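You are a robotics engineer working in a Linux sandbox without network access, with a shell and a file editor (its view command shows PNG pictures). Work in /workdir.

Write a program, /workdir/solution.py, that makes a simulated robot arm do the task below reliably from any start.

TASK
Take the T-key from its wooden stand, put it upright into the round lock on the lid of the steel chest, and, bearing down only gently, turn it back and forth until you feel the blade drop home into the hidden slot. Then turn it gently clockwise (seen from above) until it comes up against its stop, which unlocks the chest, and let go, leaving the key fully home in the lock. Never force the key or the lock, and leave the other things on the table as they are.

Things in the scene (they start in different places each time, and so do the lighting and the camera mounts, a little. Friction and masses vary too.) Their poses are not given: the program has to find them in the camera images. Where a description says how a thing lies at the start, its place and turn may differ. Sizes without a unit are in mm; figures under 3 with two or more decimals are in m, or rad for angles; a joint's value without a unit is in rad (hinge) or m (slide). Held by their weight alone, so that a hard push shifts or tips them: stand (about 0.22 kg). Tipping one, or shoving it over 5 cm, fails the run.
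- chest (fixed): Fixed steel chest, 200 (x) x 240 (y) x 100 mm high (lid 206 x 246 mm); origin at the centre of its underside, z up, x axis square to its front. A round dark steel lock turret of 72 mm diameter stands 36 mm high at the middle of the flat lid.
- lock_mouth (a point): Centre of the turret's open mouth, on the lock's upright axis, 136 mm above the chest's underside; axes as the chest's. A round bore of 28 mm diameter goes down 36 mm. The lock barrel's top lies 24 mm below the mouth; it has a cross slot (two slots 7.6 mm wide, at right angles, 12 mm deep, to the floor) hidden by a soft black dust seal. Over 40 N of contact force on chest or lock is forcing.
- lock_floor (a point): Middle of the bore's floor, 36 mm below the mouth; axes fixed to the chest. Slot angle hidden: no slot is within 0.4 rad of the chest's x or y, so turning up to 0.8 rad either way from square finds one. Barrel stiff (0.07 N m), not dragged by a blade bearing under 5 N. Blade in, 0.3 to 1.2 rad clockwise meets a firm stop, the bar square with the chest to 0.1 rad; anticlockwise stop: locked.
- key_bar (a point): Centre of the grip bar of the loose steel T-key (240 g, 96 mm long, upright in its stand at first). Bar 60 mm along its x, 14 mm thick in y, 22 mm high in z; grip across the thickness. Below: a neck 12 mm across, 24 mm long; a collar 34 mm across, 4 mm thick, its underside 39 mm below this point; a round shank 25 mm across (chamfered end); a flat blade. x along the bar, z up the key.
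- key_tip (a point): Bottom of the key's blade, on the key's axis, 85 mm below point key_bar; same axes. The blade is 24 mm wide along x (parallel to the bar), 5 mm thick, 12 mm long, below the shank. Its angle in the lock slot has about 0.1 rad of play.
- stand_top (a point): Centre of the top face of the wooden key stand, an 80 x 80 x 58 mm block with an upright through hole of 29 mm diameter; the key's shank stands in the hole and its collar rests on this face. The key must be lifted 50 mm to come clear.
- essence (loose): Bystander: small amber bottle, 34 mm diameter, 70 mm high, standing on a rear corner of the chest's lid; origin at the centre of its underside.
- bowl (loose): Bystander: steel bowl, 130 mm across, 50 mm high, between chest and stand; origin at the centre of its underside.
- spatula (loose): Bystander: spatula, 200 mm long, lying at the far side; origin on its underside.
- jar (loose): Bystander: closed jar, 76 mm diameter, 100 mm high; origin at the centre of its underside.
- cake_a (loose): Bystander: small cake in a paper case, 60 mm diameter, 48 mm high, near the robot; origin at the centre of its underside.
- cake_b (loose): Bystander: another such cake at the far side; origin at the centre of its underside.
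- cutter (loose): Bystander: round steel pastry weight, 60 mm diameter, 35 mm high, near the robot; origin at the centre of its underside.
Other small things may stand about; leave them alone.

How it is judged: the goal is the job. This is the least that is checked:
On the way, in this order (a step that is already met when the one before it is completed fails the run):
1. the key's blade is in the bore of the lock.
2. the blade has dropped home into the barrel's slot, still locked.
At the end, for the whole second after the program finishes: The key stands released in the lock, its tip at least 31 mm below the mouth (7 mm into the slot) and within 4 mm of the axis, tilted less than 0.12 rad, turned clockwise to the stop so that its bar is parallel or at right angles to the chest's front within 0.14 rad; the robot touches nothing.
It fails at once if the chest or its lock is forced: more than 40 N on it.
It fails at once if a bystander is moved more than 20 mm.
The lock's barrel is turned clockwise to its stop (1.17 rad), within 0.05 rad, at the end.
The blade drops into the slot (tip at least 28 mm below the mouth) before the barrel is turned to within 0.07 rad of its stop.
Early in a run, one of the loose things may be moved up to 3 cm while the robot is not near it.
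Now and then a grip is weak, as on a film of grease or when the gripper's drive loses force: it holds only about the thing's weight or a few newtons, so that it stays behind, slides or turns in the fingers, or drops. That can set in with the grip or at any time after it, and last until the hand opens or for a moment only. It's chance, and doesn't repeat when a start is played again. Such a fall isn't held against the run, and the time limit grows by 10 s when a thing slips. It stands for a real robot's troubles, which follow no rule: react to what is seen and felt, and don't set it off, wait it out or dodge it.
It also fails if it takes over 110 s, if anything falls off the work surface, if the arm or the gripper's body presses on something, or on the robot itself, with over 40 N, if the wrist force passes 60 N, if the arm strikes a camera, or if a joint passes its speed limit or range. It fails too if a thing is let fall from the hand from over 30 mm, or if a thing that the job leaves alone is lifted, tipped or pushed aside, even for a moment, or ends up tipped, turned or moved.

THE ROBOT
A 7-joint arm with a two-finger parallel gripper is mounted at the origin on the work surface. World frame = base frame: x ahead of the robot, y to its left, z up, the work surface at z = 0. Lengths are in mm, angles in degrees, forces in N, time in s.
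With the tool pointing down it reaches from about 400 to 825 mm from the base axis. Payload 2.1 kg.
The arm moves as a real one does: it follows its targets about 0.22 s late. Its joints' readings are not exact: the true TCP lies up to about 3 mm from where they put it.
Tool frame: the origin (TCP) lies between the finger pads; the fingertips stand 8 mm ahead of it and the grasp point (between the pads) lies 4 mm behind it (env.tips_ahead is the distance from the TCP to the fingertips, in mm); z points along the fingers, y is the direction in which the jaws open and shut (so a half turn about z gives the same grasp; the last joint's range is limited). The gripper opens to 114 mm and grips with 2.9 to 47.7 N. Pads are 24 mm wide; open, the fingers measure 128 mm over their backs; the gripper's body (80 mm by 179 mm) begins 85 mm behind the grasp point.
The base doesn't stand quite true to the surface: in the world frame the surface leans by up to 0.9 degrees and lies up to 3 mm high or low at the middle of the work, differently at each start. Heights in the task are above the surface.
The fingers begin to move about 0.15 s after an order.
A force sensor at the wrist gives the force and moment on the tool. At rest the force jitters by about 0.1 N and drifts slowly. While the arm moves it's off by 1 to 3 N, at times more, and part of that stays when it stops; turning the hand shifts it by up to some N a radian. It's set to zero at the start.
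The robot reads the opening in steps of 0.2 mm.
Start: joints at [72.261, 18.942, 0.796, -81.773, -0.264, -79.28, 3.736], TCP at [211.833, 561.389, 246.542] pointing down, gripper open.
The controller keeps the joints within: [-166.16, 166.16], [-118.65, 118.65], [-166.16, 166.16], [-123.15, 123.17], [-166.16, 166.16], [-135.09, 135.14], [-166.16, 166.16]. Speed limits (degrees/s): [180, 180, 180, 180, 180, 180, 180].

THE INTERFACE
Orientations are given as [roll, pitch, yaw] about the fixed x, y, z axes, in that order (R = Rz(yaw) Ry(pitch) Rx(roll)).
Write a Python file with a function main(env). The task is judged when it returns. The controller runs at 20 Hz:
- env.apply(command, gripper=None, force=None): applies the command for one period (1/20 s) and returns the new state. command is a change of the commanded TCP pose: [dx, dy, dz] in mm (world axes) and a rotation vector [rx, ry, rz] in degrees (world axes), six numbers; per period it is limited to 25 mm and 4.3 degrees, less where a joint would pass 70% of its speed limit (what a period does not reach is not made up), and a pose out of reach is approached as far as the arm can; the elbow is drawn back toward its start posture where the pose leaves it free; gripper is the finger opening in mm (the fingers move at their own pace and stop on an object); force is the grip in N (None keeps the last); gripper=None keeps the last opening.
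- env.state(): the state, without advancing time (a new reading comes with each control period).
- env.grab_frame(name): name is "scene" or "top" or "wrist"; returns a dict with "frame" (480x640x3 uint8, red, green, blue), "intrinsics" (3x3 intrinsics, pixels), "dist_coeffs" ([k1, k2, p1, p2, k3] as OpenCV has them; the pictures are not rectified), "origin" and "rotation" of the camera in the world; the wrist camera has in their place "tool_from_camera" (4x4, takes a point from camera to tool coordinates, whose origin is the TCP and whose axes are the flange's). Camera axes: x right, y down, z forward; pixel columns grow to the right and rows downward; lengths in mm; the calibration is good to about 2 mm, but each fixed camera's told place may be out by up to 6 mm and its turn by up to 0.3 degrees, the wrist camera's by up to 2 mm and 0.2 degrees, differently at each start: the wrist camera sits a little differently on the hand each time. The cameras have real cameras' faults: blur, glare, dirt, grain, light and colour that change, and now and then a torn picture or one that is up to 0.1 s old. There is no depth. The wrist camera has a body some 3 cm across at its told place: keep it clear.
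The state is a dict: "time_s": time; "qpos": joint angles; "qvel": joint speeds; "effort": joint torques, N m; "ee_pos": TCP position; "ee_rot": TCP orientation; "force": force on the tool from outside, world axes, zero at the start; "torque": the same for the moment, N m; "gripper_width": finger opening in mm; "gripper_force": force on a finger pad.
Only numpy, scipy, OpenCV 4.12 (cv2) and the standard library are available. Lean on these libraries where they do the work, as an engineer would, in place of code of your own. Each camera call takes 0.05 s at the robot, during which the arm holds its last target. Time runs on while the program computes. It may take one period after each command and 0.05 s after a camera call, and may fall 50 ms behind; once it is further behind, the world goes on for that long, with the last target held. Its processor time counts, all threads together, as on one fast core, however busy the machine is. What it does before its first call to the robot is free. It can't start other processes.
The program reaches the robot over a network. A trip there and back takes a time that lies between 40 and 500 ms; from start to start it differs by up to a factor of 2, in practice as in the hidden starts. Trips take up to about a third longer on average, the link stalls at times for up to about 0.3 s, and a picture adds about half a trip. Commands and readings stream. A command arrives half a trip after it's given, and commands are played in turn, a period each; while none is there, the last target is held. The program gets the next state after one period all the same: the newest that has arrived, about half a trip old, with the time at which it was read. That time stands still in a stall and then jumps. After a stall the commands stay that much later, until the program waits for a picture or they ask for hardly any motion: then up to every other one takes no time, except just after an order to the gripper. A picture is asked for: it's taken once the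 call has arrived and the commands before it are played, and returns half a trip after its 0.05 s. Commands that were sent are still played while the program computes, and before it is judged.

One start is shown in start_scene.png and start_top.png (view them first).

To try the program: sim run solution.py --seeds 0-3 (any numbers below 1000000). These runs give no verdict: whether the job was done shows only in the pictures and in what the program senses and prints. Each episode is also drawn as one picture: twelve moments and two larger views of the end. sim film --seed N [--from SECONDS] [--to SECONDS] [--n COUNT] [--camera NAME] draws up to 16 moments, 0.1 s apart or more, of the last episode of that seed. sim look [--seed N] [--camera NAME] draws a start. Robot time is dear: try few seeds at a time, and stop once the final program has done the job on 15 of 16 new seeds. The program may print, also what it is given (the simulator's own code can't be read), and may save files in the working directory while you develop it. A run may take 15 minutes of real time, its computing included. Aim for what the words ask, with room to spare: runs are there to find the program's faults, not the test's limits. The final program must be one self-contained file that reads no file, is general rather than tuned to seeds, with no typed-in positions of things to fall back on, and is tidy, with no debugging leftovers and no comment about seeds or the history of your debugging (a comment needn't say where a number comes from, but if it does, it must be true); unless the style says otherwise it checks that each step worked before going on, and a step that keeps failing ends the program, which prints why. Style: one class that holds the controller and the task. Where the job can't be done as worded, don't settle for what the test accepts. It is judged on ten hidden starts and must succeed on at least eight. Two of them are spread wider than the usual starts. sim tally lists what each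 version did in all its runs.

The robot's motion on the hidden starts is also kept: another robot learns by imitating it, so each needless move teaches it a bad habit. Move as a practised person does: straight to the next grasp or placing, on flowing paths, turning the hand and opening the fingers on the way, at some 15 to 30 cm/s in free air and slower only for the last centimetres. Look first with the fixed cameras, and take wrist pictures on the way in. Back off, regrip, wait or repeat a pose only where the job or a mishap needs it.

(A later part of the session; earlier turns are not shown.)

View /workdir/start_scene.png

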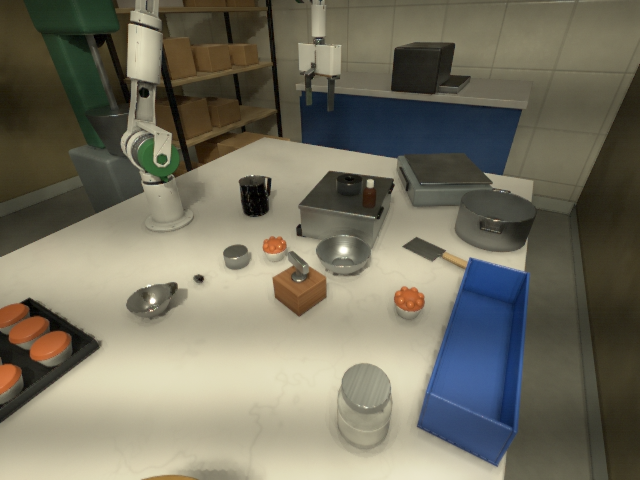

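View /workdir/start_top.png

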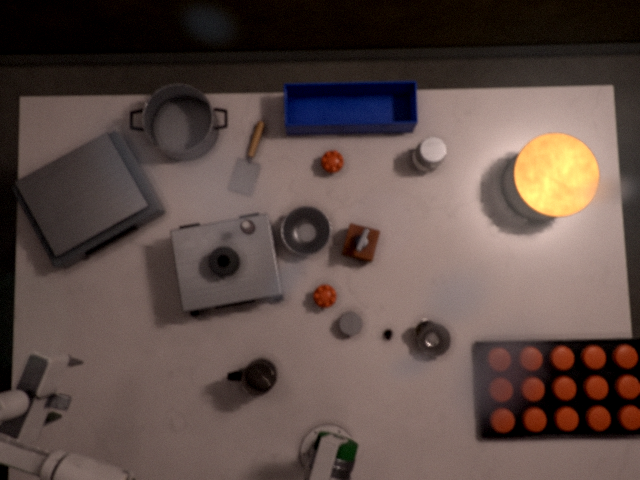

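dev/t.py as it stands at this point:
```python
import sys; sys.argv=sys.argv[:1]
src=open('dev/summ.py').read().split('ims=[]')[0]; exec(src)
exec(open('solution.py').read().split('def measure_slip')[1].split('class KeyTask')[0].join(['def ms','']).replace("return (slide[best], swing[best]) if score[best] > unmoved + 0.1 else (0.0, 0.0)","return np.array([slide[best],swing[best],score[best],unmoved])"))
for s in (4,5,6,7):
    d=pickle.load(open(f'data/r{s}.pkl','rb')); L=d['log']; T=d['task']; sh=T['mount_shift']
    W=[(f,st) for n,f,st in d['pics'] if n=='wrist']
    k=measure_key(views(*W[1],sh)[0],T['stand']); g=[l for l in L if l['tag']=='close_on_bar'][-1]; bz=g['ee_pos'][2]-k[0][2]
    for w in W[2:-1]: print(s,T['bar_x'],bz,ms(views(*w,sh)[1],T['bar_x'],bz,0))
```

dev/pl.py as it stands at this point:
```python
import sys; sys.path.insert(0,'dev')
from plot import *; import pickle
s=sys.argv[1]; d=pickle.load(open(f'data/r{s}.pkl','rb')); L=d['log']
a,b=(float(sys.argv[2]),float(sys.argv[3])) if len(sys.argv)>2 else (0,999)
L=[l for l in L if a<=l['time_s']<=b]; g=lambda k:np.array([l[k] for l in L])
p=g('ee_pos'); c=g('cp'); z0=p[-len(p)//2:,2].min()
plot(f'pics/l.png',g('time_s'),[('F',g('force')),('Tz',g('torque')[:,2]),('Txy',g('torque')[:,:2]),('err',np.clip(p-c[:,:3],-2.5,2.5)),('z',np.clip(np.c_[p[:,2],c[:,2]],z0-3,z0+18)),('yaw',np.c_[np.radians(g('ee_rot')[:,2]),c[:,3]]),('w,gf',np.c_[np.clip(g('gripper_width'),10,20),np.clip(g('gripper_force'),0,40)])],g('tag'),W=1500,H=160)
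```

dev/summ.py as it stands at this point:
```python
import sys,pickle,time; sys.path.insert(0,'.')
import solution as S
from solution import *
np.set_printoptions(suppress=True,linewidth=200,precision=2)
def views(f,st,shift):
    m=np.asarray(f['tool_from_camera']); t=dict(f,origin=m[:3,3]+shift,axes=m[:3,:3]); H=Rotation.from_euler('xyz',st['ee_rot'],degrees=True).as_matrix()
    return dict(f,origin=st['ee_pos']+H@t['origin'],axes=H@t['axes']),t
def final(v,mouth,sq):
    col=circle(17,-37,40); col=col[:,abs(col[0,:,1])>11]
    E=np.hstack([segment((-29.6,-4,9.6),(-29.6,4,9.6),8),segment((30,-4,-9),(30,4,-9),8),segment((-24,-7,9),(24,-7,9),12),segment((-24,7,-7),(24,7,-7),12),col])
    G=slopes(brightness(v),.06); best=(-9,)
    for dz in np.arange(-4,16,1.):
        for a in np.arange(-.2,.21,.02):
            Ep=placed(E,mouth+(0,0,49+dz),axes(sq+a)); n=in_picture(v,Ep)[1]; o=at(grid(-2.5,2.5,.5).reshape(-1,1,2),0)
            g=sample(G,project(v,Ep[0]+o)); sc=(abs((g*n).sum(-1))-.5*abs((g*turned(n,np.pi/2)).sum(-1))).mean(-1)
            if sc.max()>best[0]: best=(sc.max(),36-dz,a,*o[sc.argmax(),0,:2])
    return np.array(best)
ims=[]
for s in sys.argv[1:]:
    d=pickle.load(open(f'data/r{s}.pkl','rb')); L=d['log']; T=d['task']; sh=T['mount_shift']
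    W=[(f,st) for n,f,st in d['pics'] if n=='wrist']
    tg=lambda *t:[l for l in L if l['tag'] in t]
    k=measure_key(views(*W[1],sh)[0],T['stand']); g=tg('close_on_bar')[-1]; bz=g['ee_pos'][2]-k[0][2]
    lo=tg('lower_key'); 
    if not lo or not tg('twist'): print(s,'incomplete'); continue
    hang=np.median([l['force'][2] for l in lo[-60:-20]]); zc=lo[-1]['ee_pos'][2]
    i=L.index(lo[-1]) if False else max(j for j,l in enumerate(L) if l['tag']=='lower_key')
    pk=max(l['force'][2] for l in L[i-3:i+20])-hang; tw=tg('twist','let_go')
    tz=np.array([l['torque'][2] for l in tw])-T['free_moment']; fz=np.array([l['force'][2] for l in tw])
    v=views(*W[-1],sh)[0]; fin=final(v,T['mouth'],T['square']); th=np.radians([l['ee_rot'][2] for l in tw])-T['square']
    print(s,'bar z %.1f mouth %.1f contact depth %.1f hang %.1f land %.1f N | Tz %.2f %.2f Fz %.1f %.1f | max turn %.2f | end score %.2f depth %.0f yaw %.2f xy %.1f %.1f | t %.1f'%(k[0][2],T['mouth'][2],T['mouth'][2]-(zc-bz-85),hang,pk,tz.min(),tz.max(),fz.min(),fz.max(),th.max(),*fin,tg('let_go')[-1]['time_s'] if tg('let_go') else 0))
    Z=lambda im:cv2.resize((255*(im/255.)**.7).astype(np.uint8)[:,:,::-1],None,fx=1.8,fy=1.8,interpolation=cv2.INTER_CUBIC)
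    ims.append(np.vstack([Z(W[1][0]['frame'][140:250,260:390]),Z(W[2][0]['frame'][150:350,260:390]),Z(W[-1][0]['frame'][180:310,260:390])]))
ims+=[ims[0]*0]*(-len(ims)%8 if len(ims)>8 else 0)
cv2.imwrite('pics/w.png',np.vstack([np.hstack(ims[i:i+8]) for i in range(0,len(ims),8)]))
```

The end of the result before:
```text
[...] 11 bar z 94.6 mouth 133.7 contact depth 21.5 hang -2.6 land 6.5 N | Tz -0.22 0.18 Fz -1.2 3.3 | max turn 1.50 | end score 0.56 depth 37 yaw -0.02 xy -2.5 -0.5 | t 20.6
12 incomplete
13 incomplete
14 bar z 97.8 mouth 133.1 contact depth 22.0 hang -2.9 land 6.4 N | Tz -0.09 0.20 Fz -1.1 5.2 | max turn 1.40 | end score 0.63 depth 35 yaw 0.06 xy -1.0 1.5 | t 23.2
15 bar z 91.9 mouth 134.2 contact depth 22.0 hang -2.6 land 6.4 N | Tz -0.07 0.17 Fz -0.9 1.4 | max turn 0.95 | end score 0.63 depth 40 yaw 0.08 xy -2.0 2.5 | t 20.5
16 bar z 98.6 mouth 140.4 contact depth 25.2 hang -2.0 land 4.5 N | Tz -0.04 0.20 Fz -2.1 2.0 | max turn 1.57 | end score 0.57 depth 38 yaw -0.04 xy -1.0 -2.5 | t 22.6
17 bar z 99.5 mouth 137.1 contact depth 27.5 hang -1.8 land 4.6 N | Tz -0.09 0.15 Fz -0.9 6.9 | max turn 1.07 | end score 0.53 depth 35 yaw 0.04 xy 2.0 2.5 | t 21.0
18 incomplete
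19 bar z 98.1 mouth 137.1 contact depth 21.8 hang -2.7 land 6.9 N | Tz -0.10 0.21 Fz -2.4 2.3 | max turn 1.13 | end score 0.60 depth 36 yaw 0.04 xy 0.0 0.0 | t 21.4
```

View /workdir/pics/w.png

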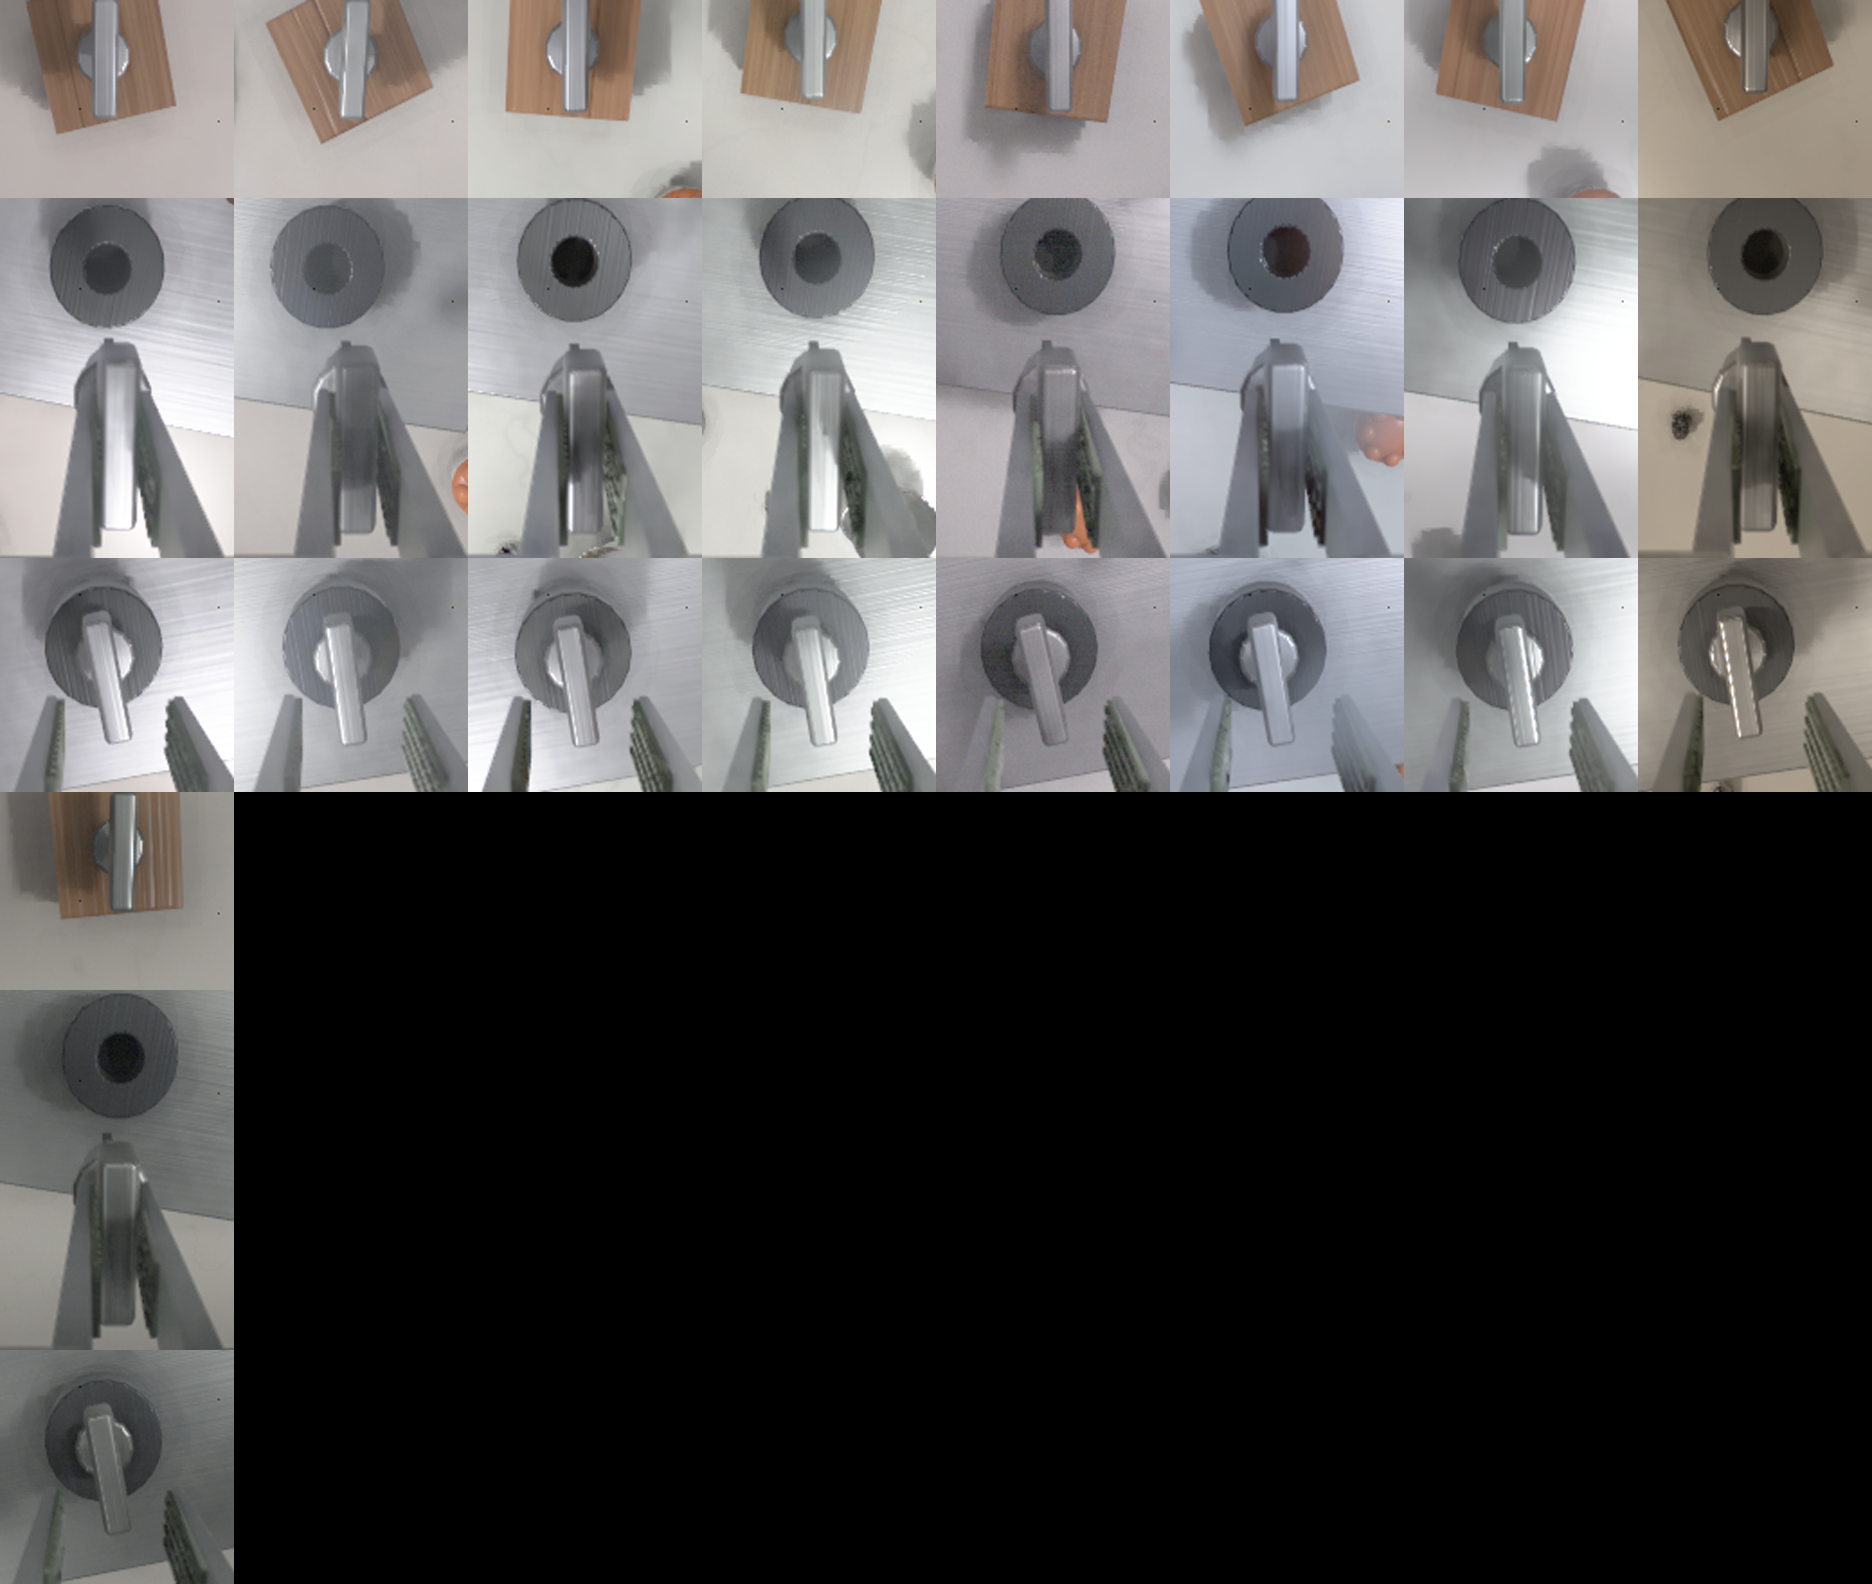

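```bash
cd /workdir; python3 dev/pl.py 10 8 40; cat > dev/t2.py <<'E'
import sys; a=sys.argv[1:]; sys.argv=sys.argv[:1]
exec(open('dev/summ.py').read().split('ims=[]')[0])
for s in a:
    d=pickle.load(open(f'data/r{s}.pkl','rb')); L=d['log']; T=d['task']; sh=T['mount_shift']; print(T)
    W=[(f,st) for n,f,st in d['pics'] if n=='wrist']; ims=[]
    for w in W[2:]:
        v,t=views(*w,sh); print(round(w[1]['time_s'],1),w[1]['ee_pos'],measure_lock(v,T['mouth'][:2],T['square']),measure_slip(t,T['bar_x'],T['bar_z'],0,.25))
        ims.append(cv2.resize(v['frame'][150:350,280:370,::-1],None,fx=2,fy=2,interpolation=cv2.INTER_CUBIC))
    cv2.imwrite('pics/w.png',np.hstack(ims))
E
python3 dev/t2.py 10
```

View /workdir/pics/l.png

View /workdir/pics/w.png

```text
{'state': {'time_s': 43.85, 'qpos': array([-18.91,  23.72,  -0.65, -75.58,   0.27, -80.66,   2.06]), 'qvel': array([-0.42, -0.13,  0.58,  0.04, -0.23, -0.04,  0.18]), 'effort': array([ -1.36, -25.98,  -0.08,  11.68,  -0.6 ,  -0.24,   0.06]), 'ee_pos': array([ 587.94, -245.65,  243.72]), 'ee_rot': array([-180.  ,   -0.04,  -21.61]), 'force': array([ 0.72,  0.2 , -0.11]), 'torque': array([-0.01,  0.02,  0.  ]), 'gripper_force': 0.0, 'gripper_width': 40.08}, 'pose': array([ 587.69, -245.56,  243.44,   -0.37]), 'mount_shift': array([ 0.8 ,  1.04, -1.2 ]), 'stand': array([442.56, 152.36]), 'key_yaw': np.float64(0.3774582603236289), 'mouth': array([ 587.51, -245.49,  134.44]), 'square': np.float64(-0.20505118689681523), 'bar_x': np.float64(-0.19411365386805002), 'bar_z': -12.0, 'pitch': 0.0, 'free_moment': np.float64(0.0010407732278473075), 'tag': 'post'}
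10.1 [ 540.95 -241.62  260.13] (array([ 585.54, -245.65,  136.77]), np.float64(-0.20700530478646376)) (0.0, 0.0)
12.6 [ 584.15 -238.09  208.34] (array([ 584.09, -244.65,  135.23]), np.float64(-0.20883540925566463)) (0.0, 0.0)
14.5 [ 540.44 -236.42  263.19] (array([ 585.68, -244.33,  137.52]), np.float64(-0.20493515523875885)) (0.0, 0.0)
17.2 [ 586.74 -244.01  202.08] None (0.0, 0.0)
19.1 [ 542.52 -241.8   261.78] (array([ 584.91, -245.28,  135.56]), np.float64(-0.20693634603722172)) (0.0, 0.0)
21.8 [ 589.97 -244.55  198.06] None (0.0, 0.0)
23.8 [ 541.05 -242.78  260.12] (array([ 584.85, -245.33,  135.29]), np.float64(-0.20552893627526758)) (0.0, 0.0)
26.5 [ 583.81 -245.87  197.15] None (0.0, 0.0)
28.5 [ 541.13 -243.36  259.74] (array([ 585.04, -245.26,  135.36]), np.float64(-0.2055950505789972)) (0.0, 0.0)
43.9 [ 587.94 -245.65  243.72] None (np.float64(30.0), np.float64(0.13000000000000034))
```

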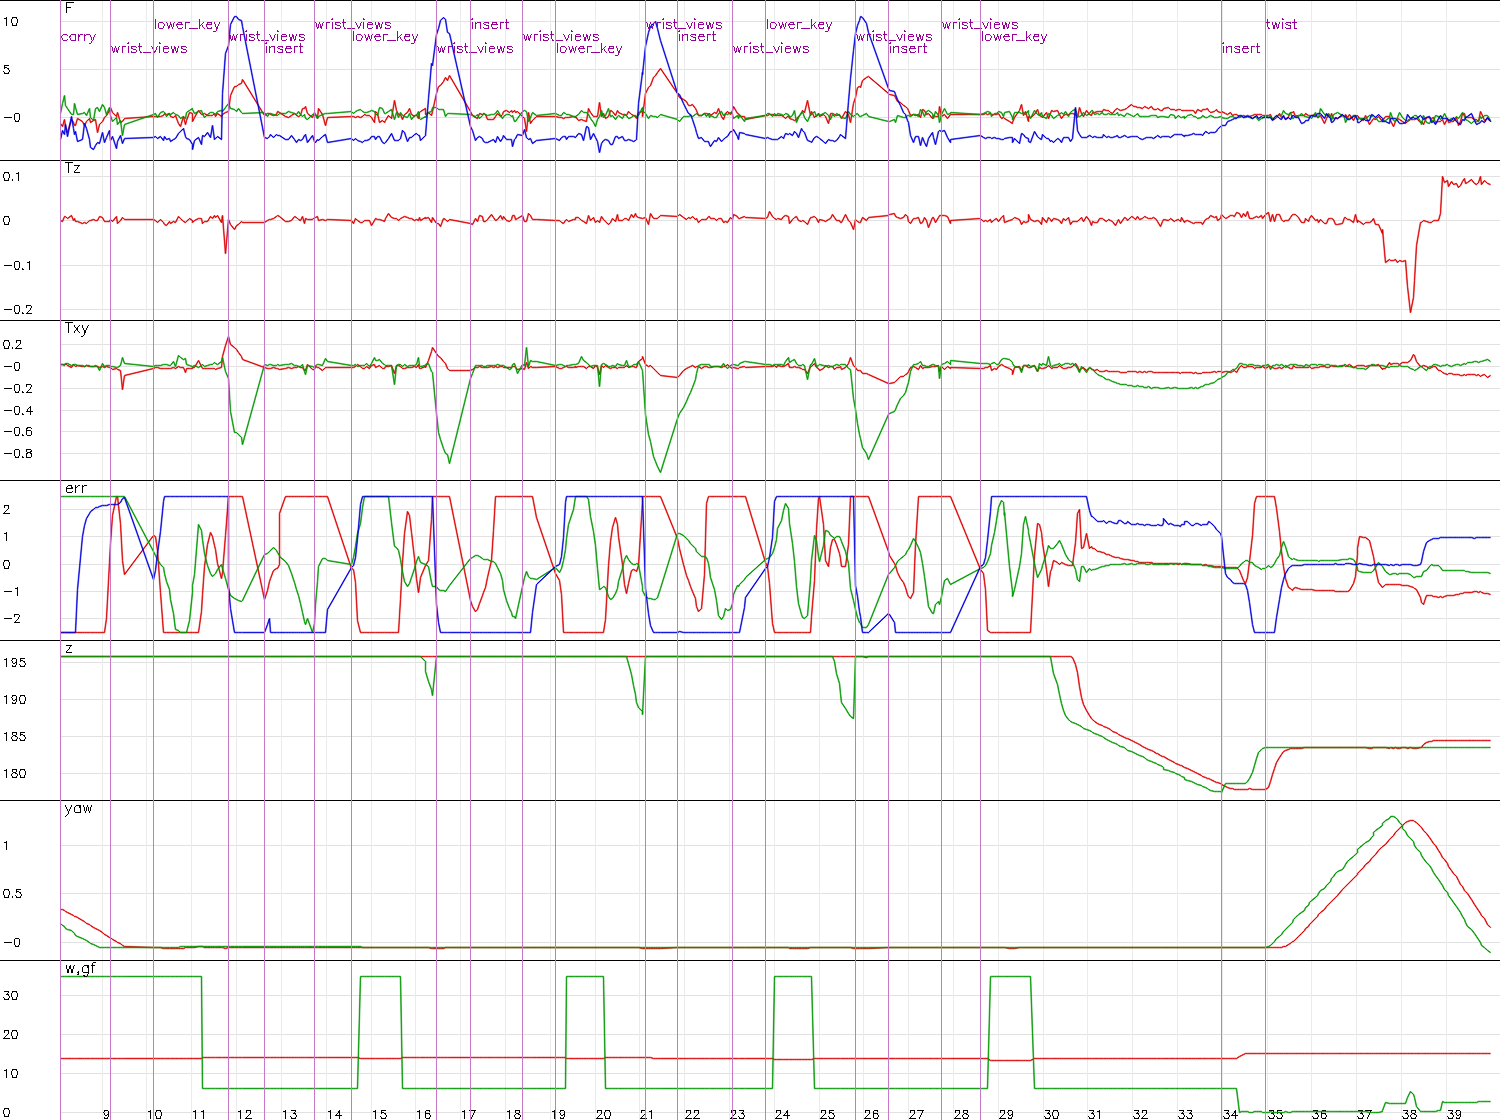

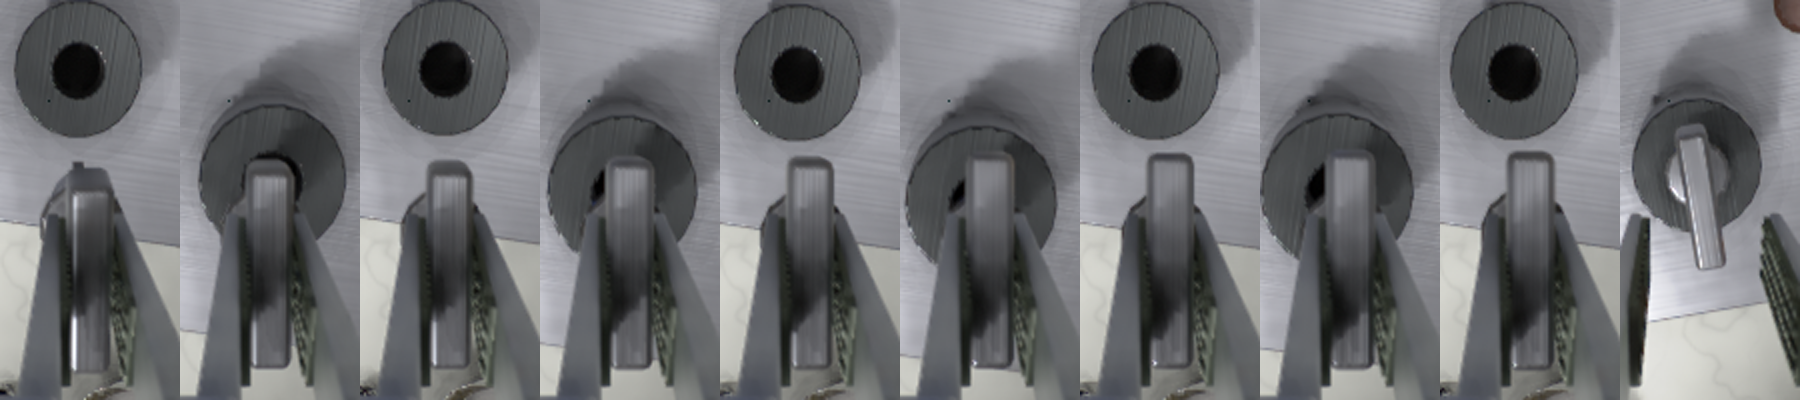

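```bash
cd /workdir; cat > dev/t3.py <<'E'
import pickle,sys,numpy as np
np.set_printoptions(suppress=True,linewidth=250,precision=1)
for s in sys.argv[1:]:
    d=pickle.load(open(f'data/r{s}.pkl','rb')); L=d['log']; T=d['task']
    ii=[i for i,l in enumerate(L) if l['tag']=='lower_key']
    if not ii: continue
    i0=ii[0]; i1=next(i for i in range(i0,len(L)) if L[i]['tag']!='lower_key'); lo=L[i0:i1]
    dep=np.array([T['mouth'][2]+73-l['ee_pos'][2] for l in lo]); e=np.array([l['ee_pos'][:2]-lo[-1]['cp'][:2]+73*np.radians(np.array([-l['ee_rot'][1],(l['ee_rot'][0]%360-180)]))*0 for l in lo])
    mv=[]
    for n,f,st in d['pics'][2:4]:
        b=max((l for l in L if l['time_s']<st['time_s']),key=lambda l:l['time_s']); mv.append(np.linalg.norm(st['ee_pos']-b['ee_pos']))
    print(s,'moved in pic',np.array(mv),'err at -20..20',np.interp(np.arange(-20,21,5),dep,np.linalg.norm(e,axis=1)),'Txy',np.interp(np.arange(-5,21,5),dep,[np.linalg.norm(l['torque'][:2]-lo[0]['torque'][:2])*10 for l in lo]))
E
python3 dev/t3.py $(seq 4 19)
```

```text
4 moved in pic [1.1 5.5] err at -20..20 [0.8 1.5 2.  0.8 0.8 0.7 1.6 1.3 1.2] Txy [0.3 0.3 1.1 1.3 2.6 4.4]
5 moved in pic [0.8 2. ] err at -20..20 [1.2 1.4 1.6 2.2 1.1 0.5 0.2 0.1 0.3] Txy [0.3 0.2 0.2 0.3 0.2 1. ]
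6 moved in pic [4.6 2.1] err at -20..20 [2.3 1.1 0.7 0.2 0.3 0.1 0.1 0.2 1.1] Txy [0.1 0.3 0.1 0.1 0.6 3.3]
7 moved in pic [1.9 3.2] err at -20..20 [1.2 1.9 1.6 1.  0.4 0.8 1.3 0.5 0. ] Txy [0.  0.1 0.  0.2 0.  0.1]
8 moved in pic [8.3 1.6] err at -20..20 [1.7 1.8 1.2 1.1 1.  1.3 0.2 0.  0. ] Txy [0.2 0.2 0.1 0.  0.  0. ]
9 moved in pic [0.8 1.5] err at -20..20 [0.9 1.5 2.4 0.6 0.1 0.2 0.2 0.1 0.1] Txy [0.2 0.2 0.2 0.2 0.1 0.2]
10 moved in pic [ 1.5 18.1] err at -20..20 [0.7 1.1 0.4 0.5 3.6 3.6 3.6 3.6 3.6] Txy [1.5 3.2 3.2 3.2 3.2 3.2]
11 moved in pic [2.4 6.3] err at -20..20 [0.7 1.1 0.9 0.6 0.3 0.2 0.1 0.  0. ] Txy [0.1 0.1 0.1 0.1 0.1 0.1]
14 moved in pic [0.9 3.5] err at -20..20 [1.1 1.8 1.4 0.9 0.4 0.2 0.1 0.2 0.5] Txy [0.2 0.2 0.2 0.2 1.2 1.2]
15 moved in pic [0.8 9.7] err at -20..20 [1.6 1.7 1.7 1.  0.5 0.2 0.1 0.6 1.1] Txy [0.1 0.  0.1 0.1 1.5 2.8]
16 moved in pic [ 3.  10.7] err at -20..20 [1.6 1.3 0.8 2.1 1.  0.4 0.2 0.3 1.3] Txy [0.3 0.2 0.  0.3 0.6 3.3]
17 moved in pic [1.  2.8] err at -20..20 [1.2 1.3 1.  0.7 0.4 0.2 0.1 0.1 1.4] Txy [0.3 0.2 0.3 0.1 0.3 3.3]
19 moved in pic [2.8 2.5] err at -20..20 [2.1 1.6 2.8 1.1 0.6 0.7 0.2 0.  0.1] Txy [0.2 0.1 0.1 0.  0.1 0.1]
```

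```bash
cd /workdir; python3 dev/pl.py 16 10.5 23; cp pics/l.png pics/l0.png; python3 dev/pl.py 17 10 22
```

View /workdir/pics/l0.png

View /workdir/pics/l.png

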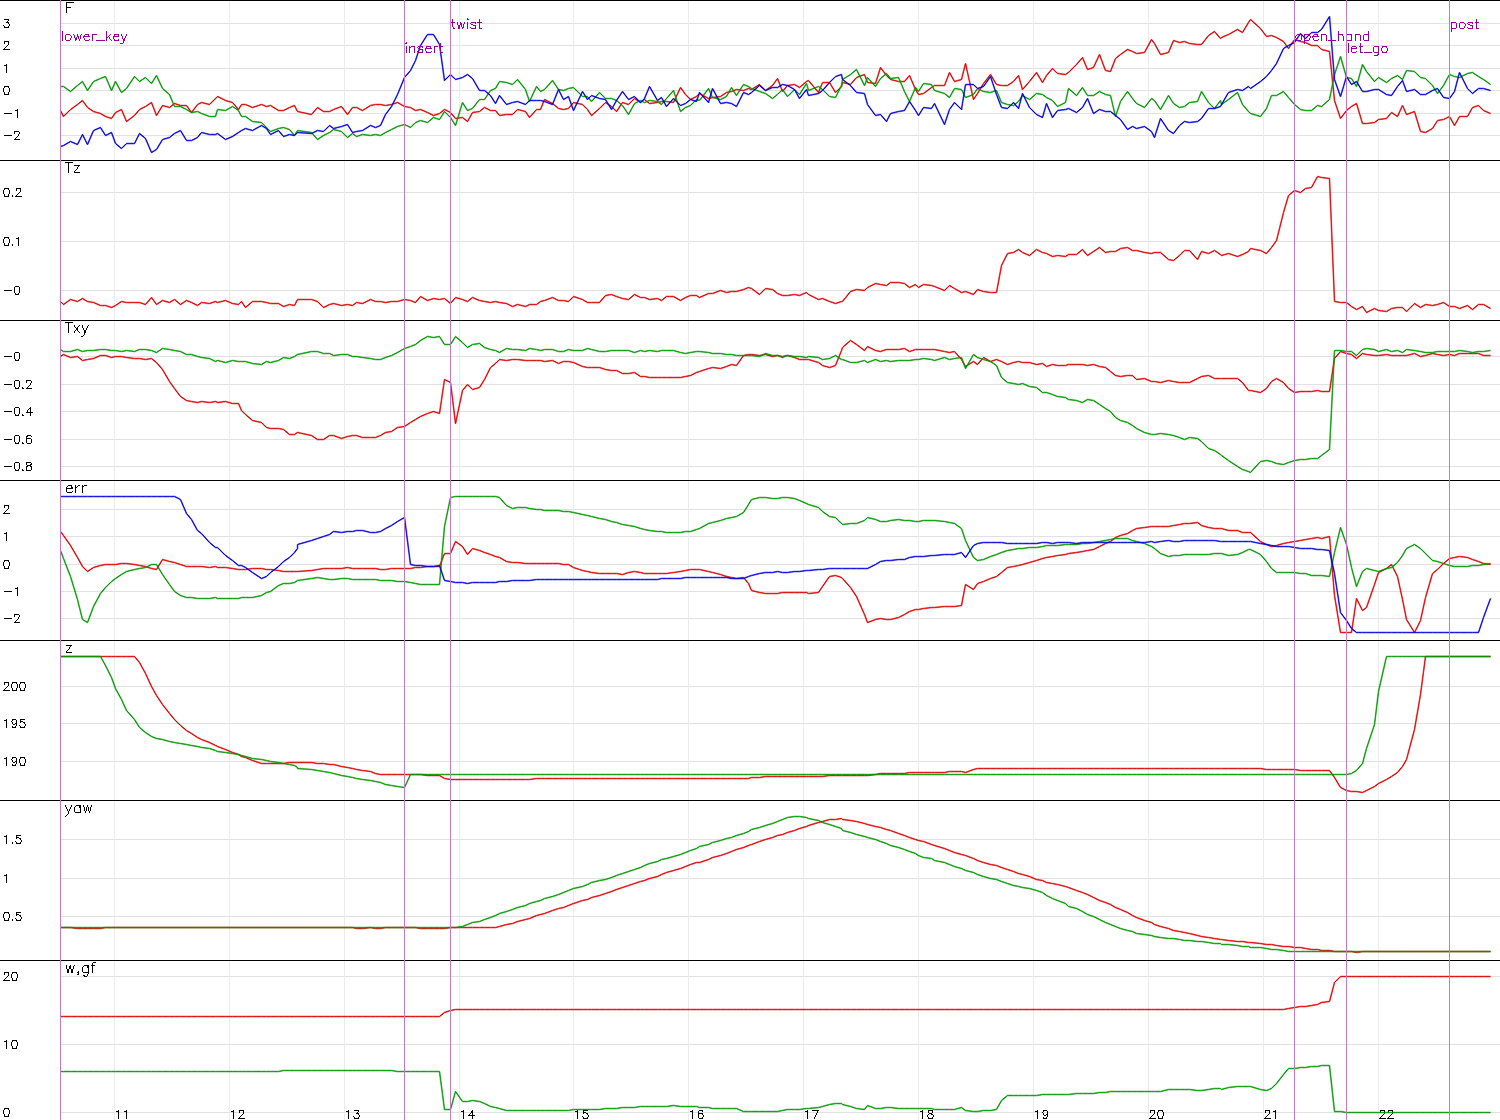

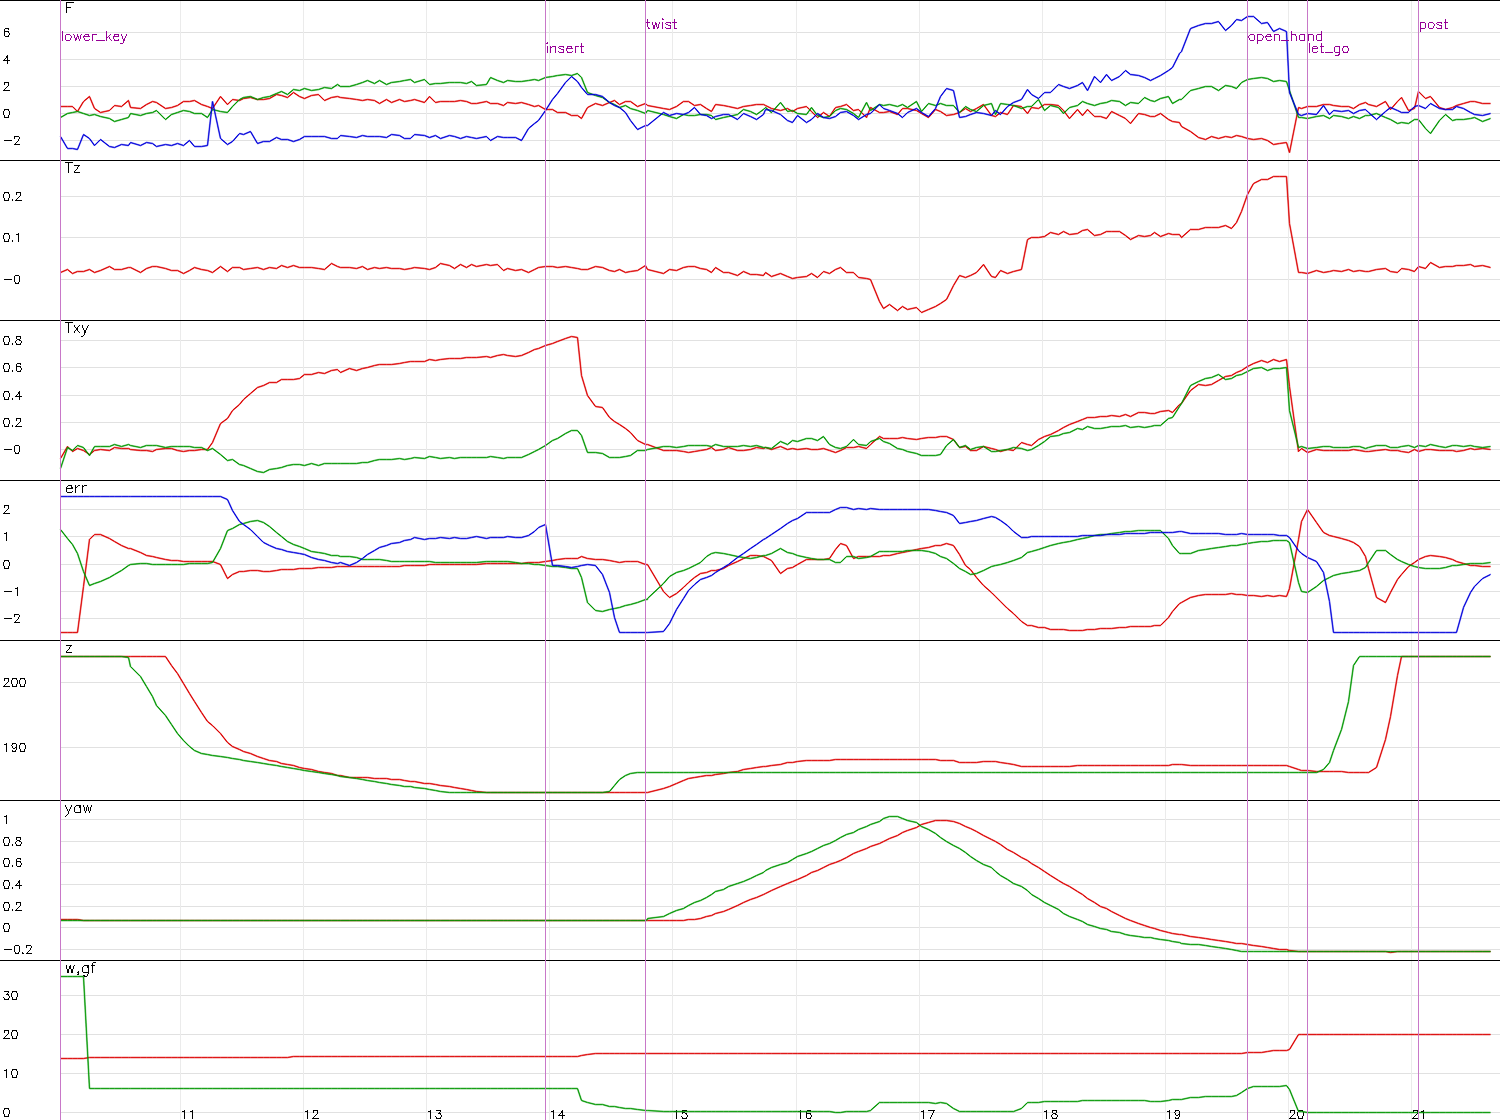

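```bash
cd /workdir; cat > dev/t4.py <<'E'
import sys; a=sys.argv[1:]; sys.argv=sys.argv[:1]
exec(open('dev/summ.py').read().split('ims=[]')[0])
for s in a:
    d=pickle.load(open(f'data/r{s}.pkl','rb')); L=d['log']; T=d['task']; sh=T['mount_shift']; cy=T.get('chest_yaw',T['square'])
    W=[(f,st) for n,f,st in d['pics'] if n=='wrist']
    j=next(i for i,w in enumerate(W) if w[1]['gripper_force']>1); st=W[j][1]
    B=[l for l in L if l['time_s']<st['time_s']]; m=measure_lock(views(*W[j],sh)[0],T['mouth'][:2],cy)
    v=views(*W[-1],sh)[0]
    E=np.hstack([rectangle(100.9,120.9,-36,30),circle(35.4,0,60)[:,np.r_[8:26,35:53]]])
    p,ok=fit_edges(v,v['frame'],lambda p:placed(E,p[:3],axes(p[3],p[4:6])),[*T['mouth'],cy,0,0],[3,3,.7,.05,.008,.008],(5,3,2,1.5))
    print(s,'shift',sh,'used-final',T['mouth']-p[:3],'after-final',m[0]-p[:3],round(ok.mean(),2),'| before',[ (l['ee_pos']-st['ee_pos']).round(1).tolist() for l in (B[-3],B[-1])],round(st['time_s']-B[-1]['time_s'],2))
E
python3 dev/t4.py 4 5 6 7 8 9 11 14 15 16 17 19
```

```text
4 shift [-0.73 -0.25 -0.81] used-final [-1.41 -2.33 -0.15] after-final [-1.05 -4.08 -1.03] 0.77 | before [[3.1, 17.5, 2.2], [-1.1, 5.0, 2.1]] 0.51
5 shift [-1.67 -0.45  0.6 ] used-final [-0.96 -1.63  0.3 ] after-final [-1.61 -1.32  0.27] 0.9 | before [[3.9, -3.9, 0.7], [1.9, -0.5, 0.4]] 0.36
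6 shift [-0.21 -0.77  0.67] used-final [-1.75 -3.2   0.45] after-final [-2.02 -2.59 -0.09] 0.78 | before [[3.1, -0.7, 3.6], [0.5, -1.0, 1.8]] 0.39
7 shift [-0.23  0.37 -0.07] used-final [-1.55 -0.29 -0.96] after-final [-2.7  -0.33 -1.84] 0.81 | before [[4.6, -1.4, 2.5], [2.5, -0.2, 2.0]] 0.54
8 shift [0.21 0.69 0.02] used-final [-0.21 -0.67 -0.96] after-final [-0.24 -1.16 -1.31] 0.94 | before [[0.2, 2.4, 1.4], [-0.2, 1.3, 0.8]] 0.25
9 shift [-0.33 -0.9   0.2 ] used-final [-0.5  -0.35 -0.36] after-final [-1.14 -0.47 -0.38] 0.86 | before [[1.5, -0.8, 0.2], [1.4, 0.2, -0.0]] 0.29
11 shift [ 1.25 -0.61 -1.16] used-final [-0.24  1.36  0.17] after-final [-0.25 -0.92 -0.74] 0.82 | before [[1.8, 13.9, 2.6], [-0.4, 5.9, 2.2]] 0.43
14 shift [ 0.56 -0.55 -0.27] used-final [-0.13 -2.37 -1.01] after-final [-1.11 -1.75 -1.97] 0.9 | before [[3.6, -9.3, 2.1], [1.9, -2.0, 2.2]] 0.44
15 shift [-0.59  1.62  0.56] used-final [ 1.64 -3.39 -0.73] after-final [-0.96 -0.36 -1.26] 0.92 | before [[12.0, -18.5, 2.0], [6.1, -7.4, 1.1]] 0.53
16 shift [0.77 0.28 0.06] used-final [-0.47  3.21  0.46] after-final [ 0.01 -0.85 -0.9 ] 0.78 | before [[-1.7, 10.0, 3.2], [-1.7, 10.0, 3.2]] 0.55
17 shift [-1.37  0.34  0.94] used-final [-1.34 -4.11  1.06] after-final [-0.77 -3.46  0.13] 0.81 | before [[1.4, 3.1, 3.4], [-1.0, -1.0, 2.4]] 0.37
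19 shift [ 0.28  1.08 -0.39] used-final [ 0.24 -0.47  0.4 ] after-final [-0.79 -0.4   0.21] 0.89 | before [[4.8, -1.9, 1.3], [2.5, -0.3, 0.4]] 0.33
```

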